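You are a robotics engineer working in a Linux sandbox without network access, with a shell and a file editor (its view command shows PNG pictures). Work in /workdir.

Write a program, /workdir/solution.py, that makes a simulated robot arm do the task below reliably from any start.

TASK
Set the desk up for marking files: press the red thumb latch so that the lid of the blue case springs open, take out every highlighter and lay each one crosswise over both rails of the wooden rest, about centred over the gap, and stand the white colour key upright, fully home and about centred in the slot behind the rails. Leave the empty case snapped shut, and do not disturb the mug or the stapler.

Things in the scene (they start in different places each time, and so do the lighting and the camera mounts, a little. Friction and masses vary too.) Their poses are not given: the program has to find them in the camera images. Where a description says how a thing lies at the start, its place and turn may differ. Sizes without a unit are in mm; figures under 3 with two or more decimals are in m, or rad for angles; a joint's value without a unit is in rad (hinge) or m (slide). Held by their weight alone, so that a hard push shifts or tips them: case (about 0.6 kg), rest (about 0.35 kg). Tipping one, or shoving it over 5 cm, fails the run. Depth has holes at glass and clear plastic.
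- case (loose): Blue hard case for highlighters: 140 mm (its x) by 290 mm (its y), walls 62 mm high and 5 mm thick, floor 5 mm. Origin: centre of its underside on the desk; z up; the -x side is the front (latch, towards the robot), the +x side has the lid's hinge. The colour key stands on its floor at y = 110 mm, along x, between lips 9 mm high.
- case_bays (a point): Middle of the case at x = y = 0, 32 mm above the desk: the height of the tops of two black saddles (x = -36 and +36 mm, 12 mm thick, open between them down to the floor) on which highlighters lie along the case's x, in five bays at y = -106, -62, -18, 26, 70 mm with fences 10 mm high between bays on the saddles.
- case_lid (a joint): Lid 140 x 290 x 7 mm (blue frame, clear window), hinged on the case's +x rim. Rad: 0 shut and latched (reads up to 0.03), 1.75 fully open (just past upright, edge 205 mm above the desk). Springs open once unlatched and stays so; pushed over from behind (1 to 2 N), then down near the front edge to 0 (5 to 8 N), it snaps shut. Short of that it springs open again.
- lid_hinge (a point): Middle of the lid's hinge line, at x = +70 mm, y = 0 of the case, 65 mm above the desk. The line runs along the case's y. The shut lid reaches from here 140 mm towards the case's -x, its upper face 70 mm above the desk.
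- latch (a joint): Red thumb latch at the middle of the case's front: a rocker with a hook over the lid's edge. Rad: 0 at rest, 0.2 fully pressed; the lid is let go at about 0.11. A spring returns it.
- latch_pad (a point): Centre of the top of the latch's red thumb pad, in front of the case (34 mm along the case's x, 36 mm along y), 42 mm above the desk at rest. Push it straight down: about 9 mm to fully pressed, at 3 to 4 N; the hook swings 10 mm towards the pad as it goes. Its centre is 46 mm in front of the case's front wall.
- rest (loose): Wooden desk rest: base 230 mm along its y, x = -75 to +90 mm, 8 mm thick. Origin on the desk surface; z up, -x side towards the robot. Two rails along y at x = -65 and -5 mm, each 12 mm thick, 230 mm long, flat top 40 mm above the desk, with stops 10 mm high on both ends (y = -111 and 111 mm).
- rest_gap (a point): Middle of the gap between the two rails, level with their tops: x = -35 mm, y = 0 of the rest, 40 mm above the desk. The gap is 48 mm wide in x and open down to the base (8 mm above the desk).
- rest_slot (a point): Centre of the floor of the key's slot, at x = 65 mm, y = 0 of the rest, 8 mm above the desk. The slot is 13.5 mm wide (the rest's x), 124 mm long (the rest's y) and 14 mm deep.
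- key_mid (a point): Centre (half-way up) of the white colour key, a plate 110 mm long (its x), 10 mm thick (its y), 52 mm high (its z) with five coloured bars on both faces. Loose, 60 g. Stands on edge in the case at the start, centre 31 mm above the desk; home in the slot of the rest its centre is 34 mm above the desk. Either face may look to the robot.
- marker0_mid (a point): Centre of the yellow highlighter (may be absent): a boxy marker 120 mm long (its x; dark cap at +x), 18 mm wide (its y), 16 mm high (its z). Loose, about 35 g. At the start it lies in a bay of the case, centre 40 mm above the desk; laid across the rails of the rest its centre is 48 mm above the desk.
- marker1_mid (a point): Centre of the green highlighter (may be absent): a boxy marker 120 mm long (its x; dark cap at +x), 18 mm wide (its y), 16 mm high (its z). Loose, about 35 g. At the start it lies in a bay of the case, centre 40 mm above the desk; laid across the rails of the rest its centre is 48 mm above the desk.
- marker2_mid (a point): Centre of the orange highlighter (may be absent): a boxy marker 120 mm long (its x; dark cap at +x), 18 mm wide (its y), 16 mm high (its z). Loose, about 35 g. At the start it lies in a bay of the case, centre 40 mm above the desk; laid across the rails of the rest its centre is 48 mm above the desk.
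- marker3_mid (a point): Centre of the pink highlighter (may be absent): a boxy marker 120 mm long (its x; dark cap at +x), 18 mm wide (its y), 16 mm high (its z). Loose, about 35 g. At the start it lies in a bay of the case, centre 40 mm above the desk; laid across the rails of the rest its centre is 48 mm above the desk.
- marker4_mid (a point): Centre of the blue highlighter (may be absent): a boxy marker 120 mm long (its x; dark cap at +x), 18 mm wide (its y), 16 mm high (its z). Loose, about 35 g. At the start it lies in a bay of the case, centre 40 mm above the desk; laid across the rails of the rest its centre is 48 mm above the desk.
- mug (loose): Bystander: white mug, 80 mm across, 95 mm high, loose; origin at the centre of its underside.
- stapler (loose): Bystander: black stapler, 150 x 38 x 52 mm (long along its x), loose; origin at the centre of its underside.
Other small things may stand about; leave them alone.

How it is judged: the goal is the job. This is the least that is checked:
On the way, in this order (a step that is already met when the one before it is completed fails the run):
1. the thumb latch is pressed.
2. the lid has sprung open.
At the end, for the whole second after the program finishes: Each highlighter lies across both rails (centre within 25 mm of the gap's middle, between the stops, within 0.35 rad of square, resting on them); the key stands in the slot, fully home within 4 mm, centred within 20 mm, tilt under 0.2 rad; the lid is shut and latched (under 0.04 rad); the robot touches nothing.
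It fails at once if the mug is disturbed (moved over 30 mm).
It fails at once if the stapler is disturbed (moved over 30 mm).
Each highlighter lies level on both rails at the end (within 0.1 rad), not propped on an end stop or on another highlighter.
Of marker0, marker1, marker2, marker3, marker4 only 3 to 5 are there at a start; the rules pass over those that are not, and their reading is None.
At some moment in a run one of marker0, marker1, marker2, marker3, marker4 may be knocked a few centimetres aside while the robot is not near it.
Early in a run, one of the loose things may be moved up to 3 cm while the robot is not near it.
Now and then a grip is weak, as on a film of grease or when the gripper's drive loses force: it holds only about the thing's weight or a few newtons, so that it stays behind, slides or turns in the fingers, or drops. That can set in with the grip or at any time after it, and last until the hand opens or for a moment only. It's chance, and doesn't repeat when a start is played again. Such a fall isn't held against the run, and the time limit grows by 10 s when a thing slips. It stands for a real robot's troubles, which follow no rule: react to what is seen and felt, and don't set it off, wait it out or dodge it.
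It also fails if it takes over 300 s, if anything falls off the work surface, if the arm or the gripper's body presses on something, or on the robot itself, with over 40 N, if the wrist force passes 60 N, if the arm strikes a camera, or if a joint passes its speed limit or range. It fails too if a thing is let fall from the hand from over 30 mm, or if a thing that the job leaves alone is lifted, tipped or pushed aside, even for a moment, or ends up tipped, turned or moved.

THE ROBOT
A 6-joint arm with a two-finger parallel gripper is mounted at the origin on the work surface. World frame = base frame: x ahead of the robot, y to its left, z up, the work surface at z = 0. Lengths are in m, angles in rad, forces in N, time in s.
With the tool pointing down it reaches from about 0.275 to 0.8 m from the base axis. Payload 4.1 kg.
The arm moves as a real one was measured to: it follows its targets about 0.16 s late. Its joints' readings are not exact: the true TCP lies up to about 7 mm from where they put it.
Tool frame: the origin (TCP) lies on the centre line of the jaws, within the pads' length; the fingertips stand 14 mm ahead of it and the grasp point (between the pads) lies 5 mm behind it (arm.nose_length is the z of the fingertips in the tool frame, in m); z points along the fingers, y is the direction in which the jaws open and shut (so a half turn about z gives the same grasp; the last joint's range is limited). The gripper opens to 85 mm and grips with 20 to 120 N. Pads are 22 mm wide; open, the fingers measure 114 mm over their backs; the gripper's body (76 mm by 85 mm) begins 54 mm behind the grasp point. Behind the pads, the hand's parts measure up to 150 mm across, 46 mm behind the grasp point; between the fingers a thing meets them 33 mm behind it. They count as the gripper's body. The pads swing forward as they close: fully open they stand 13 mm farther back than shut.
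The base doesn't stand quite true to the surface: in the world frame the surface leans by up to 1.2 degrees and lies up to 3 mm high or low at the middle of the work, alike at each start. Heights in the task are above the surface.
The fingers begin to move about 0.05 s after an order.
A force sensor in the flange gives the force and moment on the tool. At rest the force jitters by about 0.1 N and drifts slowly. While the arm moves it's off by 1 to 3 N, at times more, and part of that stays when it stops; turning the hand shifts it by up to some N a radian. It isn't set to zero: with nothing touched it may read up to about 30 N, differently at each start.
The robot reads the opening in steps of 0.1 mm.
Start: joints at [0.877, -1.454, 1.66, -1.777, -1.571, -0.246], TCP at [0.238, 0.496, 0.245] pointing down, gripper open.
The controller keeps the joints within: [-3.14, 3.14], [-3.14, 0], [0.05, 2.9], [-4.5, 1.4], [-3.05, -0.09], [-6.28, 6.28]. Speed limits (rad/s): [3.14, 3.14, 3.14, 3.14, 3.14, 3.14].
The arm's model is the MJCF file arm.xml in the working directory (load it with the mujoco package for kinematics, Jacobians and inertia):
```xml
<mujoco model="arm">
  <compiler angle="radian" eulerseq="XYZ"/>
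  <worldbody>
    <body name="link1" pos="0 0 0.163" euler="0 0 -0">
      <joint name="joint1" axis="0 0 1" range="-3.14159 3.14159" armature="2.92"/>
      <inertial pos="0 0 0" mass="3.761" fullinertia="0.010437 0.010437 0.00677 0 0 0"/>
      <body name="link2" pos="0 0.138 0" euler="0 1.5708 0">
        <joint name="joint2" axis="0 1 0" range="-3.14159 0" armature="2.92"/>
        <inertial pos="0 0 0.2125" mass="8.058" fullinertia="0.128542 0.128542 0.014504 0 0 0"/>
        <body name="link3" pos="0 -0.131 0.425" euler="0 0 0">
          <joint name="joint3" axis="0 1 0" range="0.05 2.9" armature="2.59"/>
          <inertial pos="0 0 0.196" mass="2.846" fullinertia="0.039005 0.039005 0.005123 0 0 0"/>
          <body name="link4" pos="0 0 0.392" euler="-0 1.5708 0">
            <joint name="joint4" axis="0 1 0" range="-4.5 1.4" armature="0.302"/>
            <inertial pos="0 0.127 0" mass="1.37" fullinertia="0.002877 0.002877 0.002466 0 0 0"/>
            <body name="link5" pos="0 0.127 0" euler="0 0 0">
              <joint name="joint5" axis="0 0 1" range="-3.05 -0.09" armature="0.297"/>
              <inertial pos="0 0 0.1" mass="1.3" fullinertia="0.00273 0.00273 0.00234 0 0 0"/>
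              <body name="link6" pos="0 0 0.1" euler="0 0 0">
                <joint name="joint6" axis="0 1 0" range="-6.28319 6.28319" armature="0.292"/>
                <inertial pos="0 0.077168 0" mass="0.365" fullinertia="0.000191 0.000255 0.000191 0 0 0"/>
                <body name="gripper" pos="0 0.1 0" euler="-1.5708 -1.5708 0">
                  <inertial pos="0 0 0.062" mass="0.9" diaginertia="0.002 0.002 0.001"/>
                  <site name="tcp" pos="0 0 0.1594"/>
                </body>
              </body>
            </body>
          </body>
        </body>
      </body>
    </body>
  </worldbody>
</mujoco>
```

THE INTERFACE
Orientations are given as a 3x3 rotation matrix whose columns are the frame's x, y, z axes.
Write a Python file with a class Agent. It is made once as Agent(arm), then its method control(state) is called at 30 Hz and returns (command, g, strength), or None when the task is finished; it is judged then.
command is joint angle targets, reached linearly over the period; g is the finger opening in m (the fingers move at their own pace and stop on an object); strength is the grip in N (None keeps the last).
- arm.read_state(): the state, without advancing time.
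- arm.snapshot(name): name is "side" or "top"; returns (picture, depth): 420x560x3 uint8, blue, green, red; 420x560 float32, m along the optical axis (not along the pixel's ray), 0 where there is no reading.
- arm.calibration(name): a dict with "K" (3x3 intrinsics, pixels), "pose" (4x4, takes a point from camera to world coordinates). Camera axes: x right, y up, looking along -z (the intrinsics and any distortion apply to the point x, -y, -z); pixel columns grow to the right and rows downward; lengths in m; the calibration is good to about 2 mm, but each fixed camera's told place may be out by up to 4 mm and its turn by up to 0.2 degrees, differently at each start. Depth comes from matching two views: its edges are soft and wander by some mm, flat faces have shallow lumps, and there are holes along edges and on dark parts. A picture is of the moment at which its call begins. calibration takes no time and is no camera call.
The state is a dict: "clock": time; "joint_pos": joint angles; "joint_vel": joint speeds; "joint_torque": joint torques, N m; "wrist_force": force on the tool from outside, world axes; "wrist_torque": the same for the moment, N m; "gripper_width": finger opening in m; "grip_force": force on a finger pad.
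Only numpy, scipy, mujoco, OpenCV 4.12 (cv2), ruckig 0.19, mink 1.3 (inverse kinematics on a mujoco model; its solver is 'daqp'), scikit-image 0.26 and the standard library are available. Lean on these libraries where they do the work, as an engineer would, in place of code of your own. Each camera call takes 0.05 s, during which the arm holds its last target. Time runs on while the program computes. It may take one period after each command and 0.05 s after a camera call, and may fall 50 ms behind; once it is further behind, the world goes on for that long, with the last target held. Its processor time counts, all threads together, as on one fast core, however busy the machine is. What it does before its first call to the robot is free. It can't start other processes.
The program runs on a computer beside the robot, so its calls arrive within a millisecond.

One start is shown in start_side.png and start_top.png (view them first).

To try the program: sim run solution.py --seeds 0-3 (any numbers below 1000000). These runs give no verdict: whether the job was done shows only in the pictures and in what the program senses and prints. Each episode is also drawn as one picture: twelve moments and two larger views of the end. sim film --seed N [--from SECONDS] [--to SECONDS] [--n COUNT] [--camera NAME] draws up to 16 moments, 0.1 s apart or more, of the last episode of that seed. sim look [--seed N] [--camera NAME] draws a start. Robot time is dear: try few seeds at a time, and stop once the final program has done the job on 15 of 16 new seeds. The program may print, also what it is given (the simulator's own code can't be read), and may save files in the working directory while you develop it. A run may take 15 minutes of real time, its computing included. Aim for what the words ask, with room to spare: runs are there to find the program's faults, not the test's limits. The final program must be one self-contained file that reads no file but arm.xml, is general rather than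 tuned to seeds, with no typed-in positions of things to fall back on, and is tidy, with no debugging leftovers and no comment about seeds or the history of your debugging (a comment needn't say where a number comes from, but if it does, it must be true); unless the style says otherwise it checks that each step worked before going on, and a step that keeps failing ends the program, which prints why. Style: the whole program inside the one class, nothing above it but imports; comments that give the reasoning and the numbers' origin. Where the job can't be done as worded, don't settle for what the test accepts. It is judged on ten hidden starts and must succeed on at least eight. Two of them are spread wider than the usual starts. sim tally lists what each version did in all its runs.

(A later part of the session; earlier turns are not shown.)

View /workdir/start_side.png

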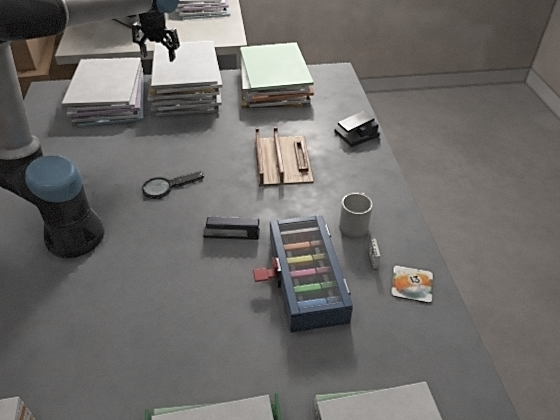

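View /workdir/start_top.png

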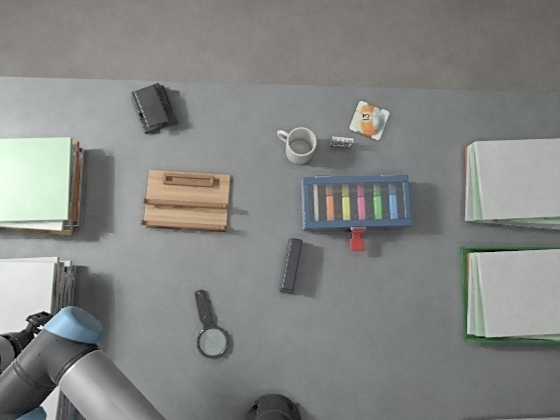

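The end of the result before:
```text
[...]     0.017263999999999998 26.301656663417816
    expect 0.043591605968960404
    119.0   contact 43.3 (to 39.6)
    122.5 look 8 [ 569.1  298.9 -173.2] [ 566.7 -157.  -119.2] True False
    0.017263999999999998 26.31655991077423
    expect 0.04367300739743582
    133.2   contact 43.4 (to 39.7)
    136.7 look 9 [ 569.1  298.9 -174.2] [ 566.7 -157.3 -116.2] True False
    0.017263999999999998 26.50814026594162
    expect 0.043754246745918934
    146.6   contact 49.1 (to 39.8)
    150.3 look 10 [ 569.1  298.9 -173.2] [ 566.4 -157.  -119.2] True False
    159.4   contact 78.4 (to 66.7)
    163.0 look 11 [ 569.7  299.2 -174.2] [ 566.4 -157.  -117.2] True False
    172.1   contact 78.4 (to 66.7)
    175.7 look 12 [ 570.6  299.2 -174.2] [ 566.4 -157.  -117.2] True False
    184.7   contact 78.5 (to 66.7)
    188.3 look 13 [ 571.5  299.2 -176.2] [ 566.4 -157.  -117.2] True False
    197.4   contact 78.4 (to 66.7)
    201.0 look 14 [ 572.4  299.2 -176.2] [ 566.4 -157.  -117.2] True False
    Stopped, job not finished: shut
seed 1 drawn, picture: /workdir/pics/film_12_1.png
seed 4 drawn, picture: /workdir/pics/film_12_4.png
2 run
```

```bash
cd /workdir; cat > show.py <<'E'
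import pickle,cv2,numpy as np,sys
rows=[]
for f in sys.argv[1:]:
    d=pickle.load(open(f'looks/{f}.pkl','rb'))
    im=np.clip(d['picture'],0,255).astype('u1');sl=np.s_[140:290,95:465]
    h=cv2.applyColorMap(np.clip((d['cloud'][...,2]+.01)/.1*255,0,255).astype('u1'),cv2.COLORMAP_TURBO);h[~d['has_depth']]=0
    rows+=[im[sl],h[sl]]
cv2.imwrite('a.png',cv2.resize(np.vstack(rows),None,fx=3,fy=3,interpolation=cv2.INTER_NEAREST))
E
python show.py 3545920_06 3567079_10
```

View /workdir/a.png

View /workdir/pics/film_12_4.png

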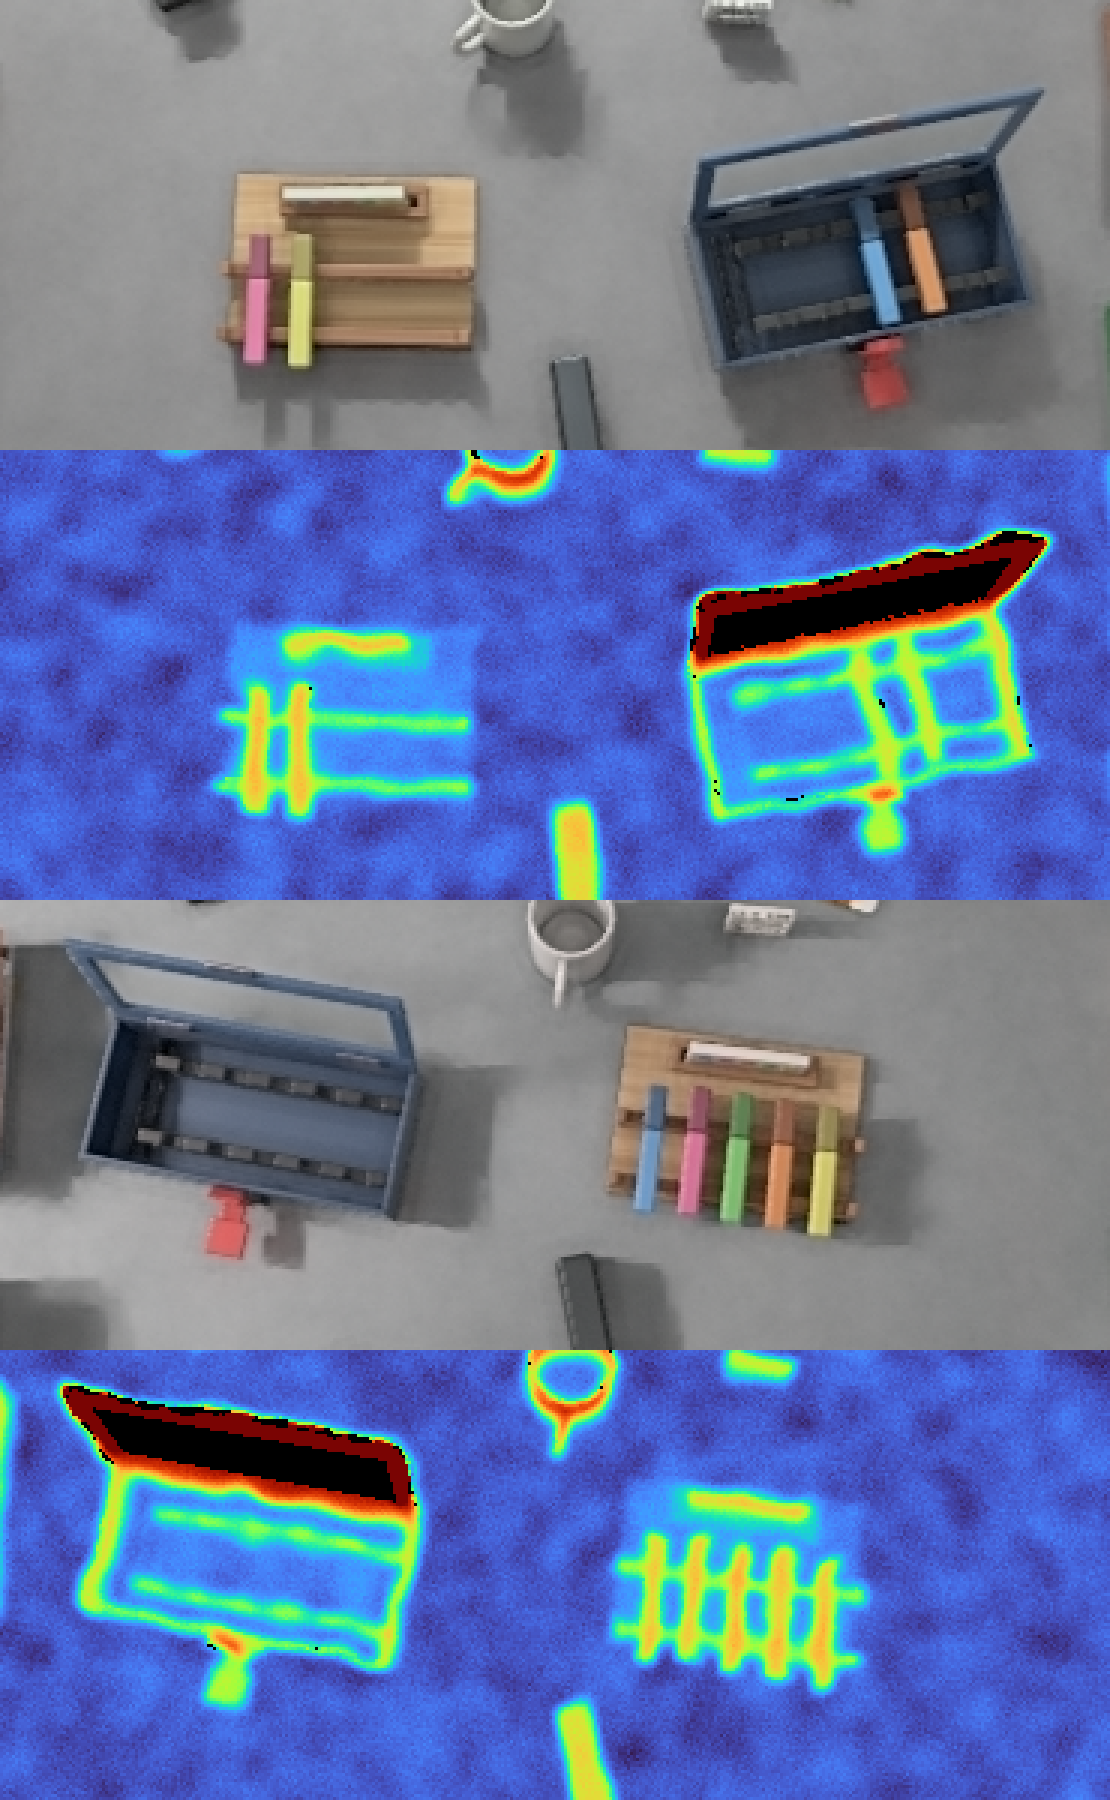

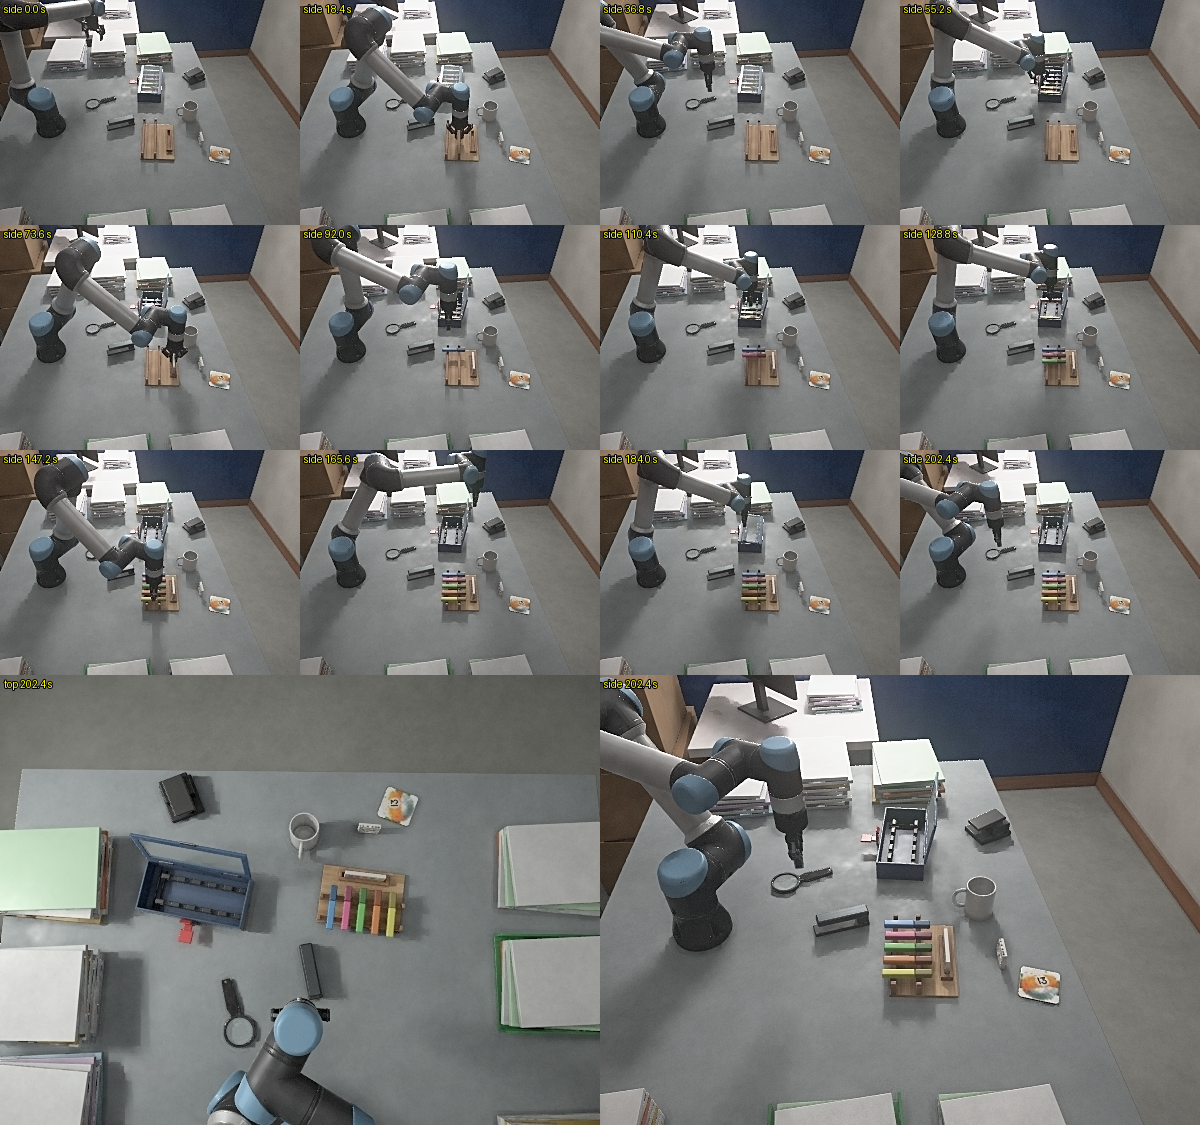

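```bash
cd /workdir; cat > off.py <<'E'
import pickle,numpy as np,glob,cv2,os
def cls():
    g={};exec(''.join(open(f).read() for f in sorted(glob.glob('parts/[0-9]*.py'))) if os.path.isdir('parts') and not os.path.exists('solution.py') else open('solution.py').read(),g)
    A=g['Agent']
    if not hasattr(A,'run'): A.run=lambda s:None
    return A
A=cls()
def load(f,a=None):
    a=a or A(None);d=pickle.load(open(f if '/' in f else f'looks/{f}.pkl','rb'));d['picture']=d['picture'].astype('f4');a.__dict__.update(d);return a
E
cat > t.py <<'E'
from off import *
np.set_printoptions(precision=0,suppress=True,linewidth=220)
def prof(a,P):
    hsv=cv2.cvtColor(a.picture,cv2.COLOR_BGR2HSV)
    for n,i in zip('HSVZ',(hsv[...,0],hsv[...,1]*100,hsv[...,2],a.cloud[...,2]*1000)):print(' ',n,a.sample(i,P).round().astype(int))
a=load('3567079_10')
for y in(.08,.04,0,-.04,-.08):
    print(y);prof(a,a.on(a.rest,a.grid(-.035+np.arange(-.072,.073,.006),y,.056)))
print('across');prof(a,a.on(a.rest,a.grid(-.04,np.arange(-.06,.1,.004),.056)))
a=load('3545920_03')
print('case across');prof(a,a.on(a.case,a.grid(-.01,np.arange(-.08,.15,.005),.048)))
print('key');prof(a,a.on(a.case,a.grid(np.arange(-.072,.073,.006),.11,.057)))
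print('pad');prof(a,a.on(a.case,a.grid(np.arange(-.14,-.06,.006),0,.042)))
print('wood');prof(a,a.on(a.rest,a.grid(np.arange(-.08,.1,.005),0,.02)))
a=load('3567079_10');print('empty');prof(a,a.on(a.case,a.grid(0,np.arange(-.16,.16,.008),.03)))
E
python t.py
```

```text
0.08
  H [216 210 210 210 210 210 211 211 210 210 210 210 210 210 211 211 213 214 214 214 214 218  29  28  29]
  S [ 1  9 30 39 43 44 43 43 43 43 42 42 43 42 38 49 37 35 35 34 32 18 16 32 36]
  V [139 144 154 192 197 198 198 198 196 195 193 192 192 192 191 121 133 131 129 127 125 109 148 176 174]
  Z [-1  3 21 43 51 53 53 53 50 51 51 51 51 52 52 51 54 54 52 51 51 46 28 13 10]
0.04
  H [208 339 337 337 338 338 338 338 338 338 338 338 338 338 339 340 342 344 344 344 345 348  75  19  25]
  S [ 0  3 18 36 42 44 45 45 45 45 45 45 45 45 44 44 48 41 41 42 41 40 37 34 39]
  V [138 140 145 180 205 208 209 211 211 211 210 211 212 212 212 189 138 145 144 144 144 141 132 166 150]
  Z [-1  0  1 20 37 45 50 52 51 50 48 49 52 52 53 54 55 53 50 48 47 50 47 30 15]
0
  H [ 50 106 112 111 110 109 108 108 108 109 108 108 108 108 108 106 106 105 105 104 103  96  70  37  28]
  S [ 1  4 19 31 38 39 40 40 40 40 40 40 40 40 38 38 43 35 35 35 35 34 33 32 39]
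  V [137 138 135 177 186 186 186 187 187 187 187 186 186 187 187 164 118 128 127 128 128 126 118 158 150]
  Z [ 1  3 16 39 51 55 56 56 57 58 56 54 53 51 50 52 56 55 53 54 53 46 32 15 15]
-0.04
  H [42 23 23 23 23 23 23 23 24 24 23 23 23 23 23 22 20 18 18 18 18 19 23 26 27]
  S [ 1  8 29 47 54 55 56 56 56 56 56 56 56 56 54 57 54 47 47 47 47 48 45 36 39]
  V [141 144 155 191 202 205 204 205 205 205 205 206 205 206 205 169 143 147 144 144 145 142 140 167 153]
  Z [ 3  8 25 46 54 54 56 56 57 55 53 51 51 51 50 51 52 54 53 49 51 50 42 23 13]
-0.08
  H [52 56 56 55 55 55 55 55 55 55 55 55 55 55 54 53 49 48 48 47 47 44 38 32 29]
  S [ 1  9 30 40 46 48 48 48 47 48 47 47 47 47 44 58 46 43 43 42 42 42 40 34 36]
  V [137 135 152 204 204 204 204 204 205 205 206 206 205 206 210 144 147 150 149 148 148 149 156 181 167]
  Z [ 1 14 34 46 50 54 55 58 56 56 56 56 56 55 54 52 52 50 45 44 47 41 21  9  6]
across
  H [ 32  28  26  24  24  23  23  23  25  26  29  37  61  89 102 108 107  98  83  53  33  21 138 347 340 338 341 349   6  20  27  27  35 226 211 210 211 218  88  26]
  S [53 52 61 55 52 56 53 45 55 58 50 47 48 42 36 40 39 32 55 46 46 44 42 41 42 45 43 36 34 37 37 31 16 15 35 42 37 18 12 29]
  V [ 84  91 102 156 201 206 211 221 144  96  91  87  77 124 184 186 189 191  88  73  83  92 105 155 205 211 211 218 184 168 163 160 155 138 179 191 191 181 152 163]
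  Z [10 11 17 31 45 51 51 45 35 22 13 10 13 28 43 53 52 46 28 19 12 11 15 24 39 50 51 42 23 12  9 11 19 33 48 51 44 30 16 11]
case across
  H [271  20  25  25  26  25  21 159 225 215 210 208 208 207 207 208 210 208 123  68  63  61  60  60  68 186 215 268 325 333 334 334 331 318 260 221 186 115 103 108 137 195 211 214 214 214]
  S [13 41 40 50 51 45 56 23 28 53 60 42 47 45 46 69 53 36 30 43 35 44 40 34 70 15 23 21 45 33 40 39 36 61 25 24 17  3  5  8 10 18 28 34 19 13]
  V [ 59  74 194 212 214 188  78  36  45  48  90 196 211 210 158  65  49  47  34 101 211 208 209 163  31  43  50  50  76 200 214 213 167  41  44  40  52 202 203 111  59  30  37  51 104 121]
  Z [ 7 14 34 44 43 33 17  6  3  6 19 37 44 43 32 18  8  5  9 19 36 43 44 35 20  5  3  6 17 32 43 44 37 19  8  8 14 32 47 50 38 22 10 12 32 37]
key
  H [216 214 212 184 126  99  94 100 108 110 106  96  88  89  95  99 105 114 121 133 139 155 193 208 211]
  S [13 19 39 10  3  5  5  5  5  5  5  5  5  5  4  3  3  3  3  4  4  4 11 16 27]
  V [ 81 101  40 108 212 207 201 201 202 206 206 207 209 213 217 221 221 222 200 177 171 165  63  68  63]
  Z [15 32 26 22 44 53 53 49 46 43 44 44 46 46 47 45 48 48 50 48 43 40 36 49 69]
pad
  H [  5   2   1   1   1   1   1   1   1   1  99 355 305 218]
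  S [13 37 53 58 59 59 59 61 59 66 51 46 19 32]
  V [102 121 156 165 162 158 151 134 135 128 172 130  86  73]
  Z [ 5  8 25 41 44 44 42 40 39 42 60 63 46 19]
wood
  H [23 24 25 25 27 30 32 33 33 33 33 33 32 29 26 25 28 32 34 34 34 33 32 32 31 29 26 26 27 28 26 27 28 30 30 29]
  S [22 52 36 38 38 39 42 37 36 36 38 39 40 44 45 40 35 33 35 35 35 36 41 45 39 45 39 34 53 51 50 34 30 21 12  4]
  V [ 75  77 153 168 168 153 140 154 154 150 136 125 121 117 128 160 187 202 196 199 207 196 163 134 145 127 153 169  98  92 104 174 190 186 149 152]
  Z [ 5 11 24 33 24 11  6  5  3  5  7  9 13 22 32 34 27 14  7  6  6  6  7  6  8  9 14 15 10 11 15 18 13  6  2  0]
empty
  H [212 213 216 220 218 219 218 219 219 219 219 219 219 219 219 219 219 219 219 219 219 219 219 219 220 220 220 220 220 220 218 220 218 218 217 218 218 216 215 217]
  S [ 3  6 17 20 28 27 27 26 27 27 26 26 26 26 25 25 25 25 26 25 24 24 24 24 24 23 22 22 22 22 28 23 30 25 38 32 38 59 58 42]
  V [ 83  72  74 122 111 116 121 124 123 123 125 125 126 125 126 127 129 128 128 129 130 129 131 131 133 135 134 133 132 122  75  61  32  41  30  50  48  34  38  60]
  Z [-1  2 20 41 19  5  7 10  9  9  8  6  5  4  6  5  5  4  6  7  6  5  3  4  4  6  7  7  7  9  6  6  6  3  4  3  7 22 44 43]
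```

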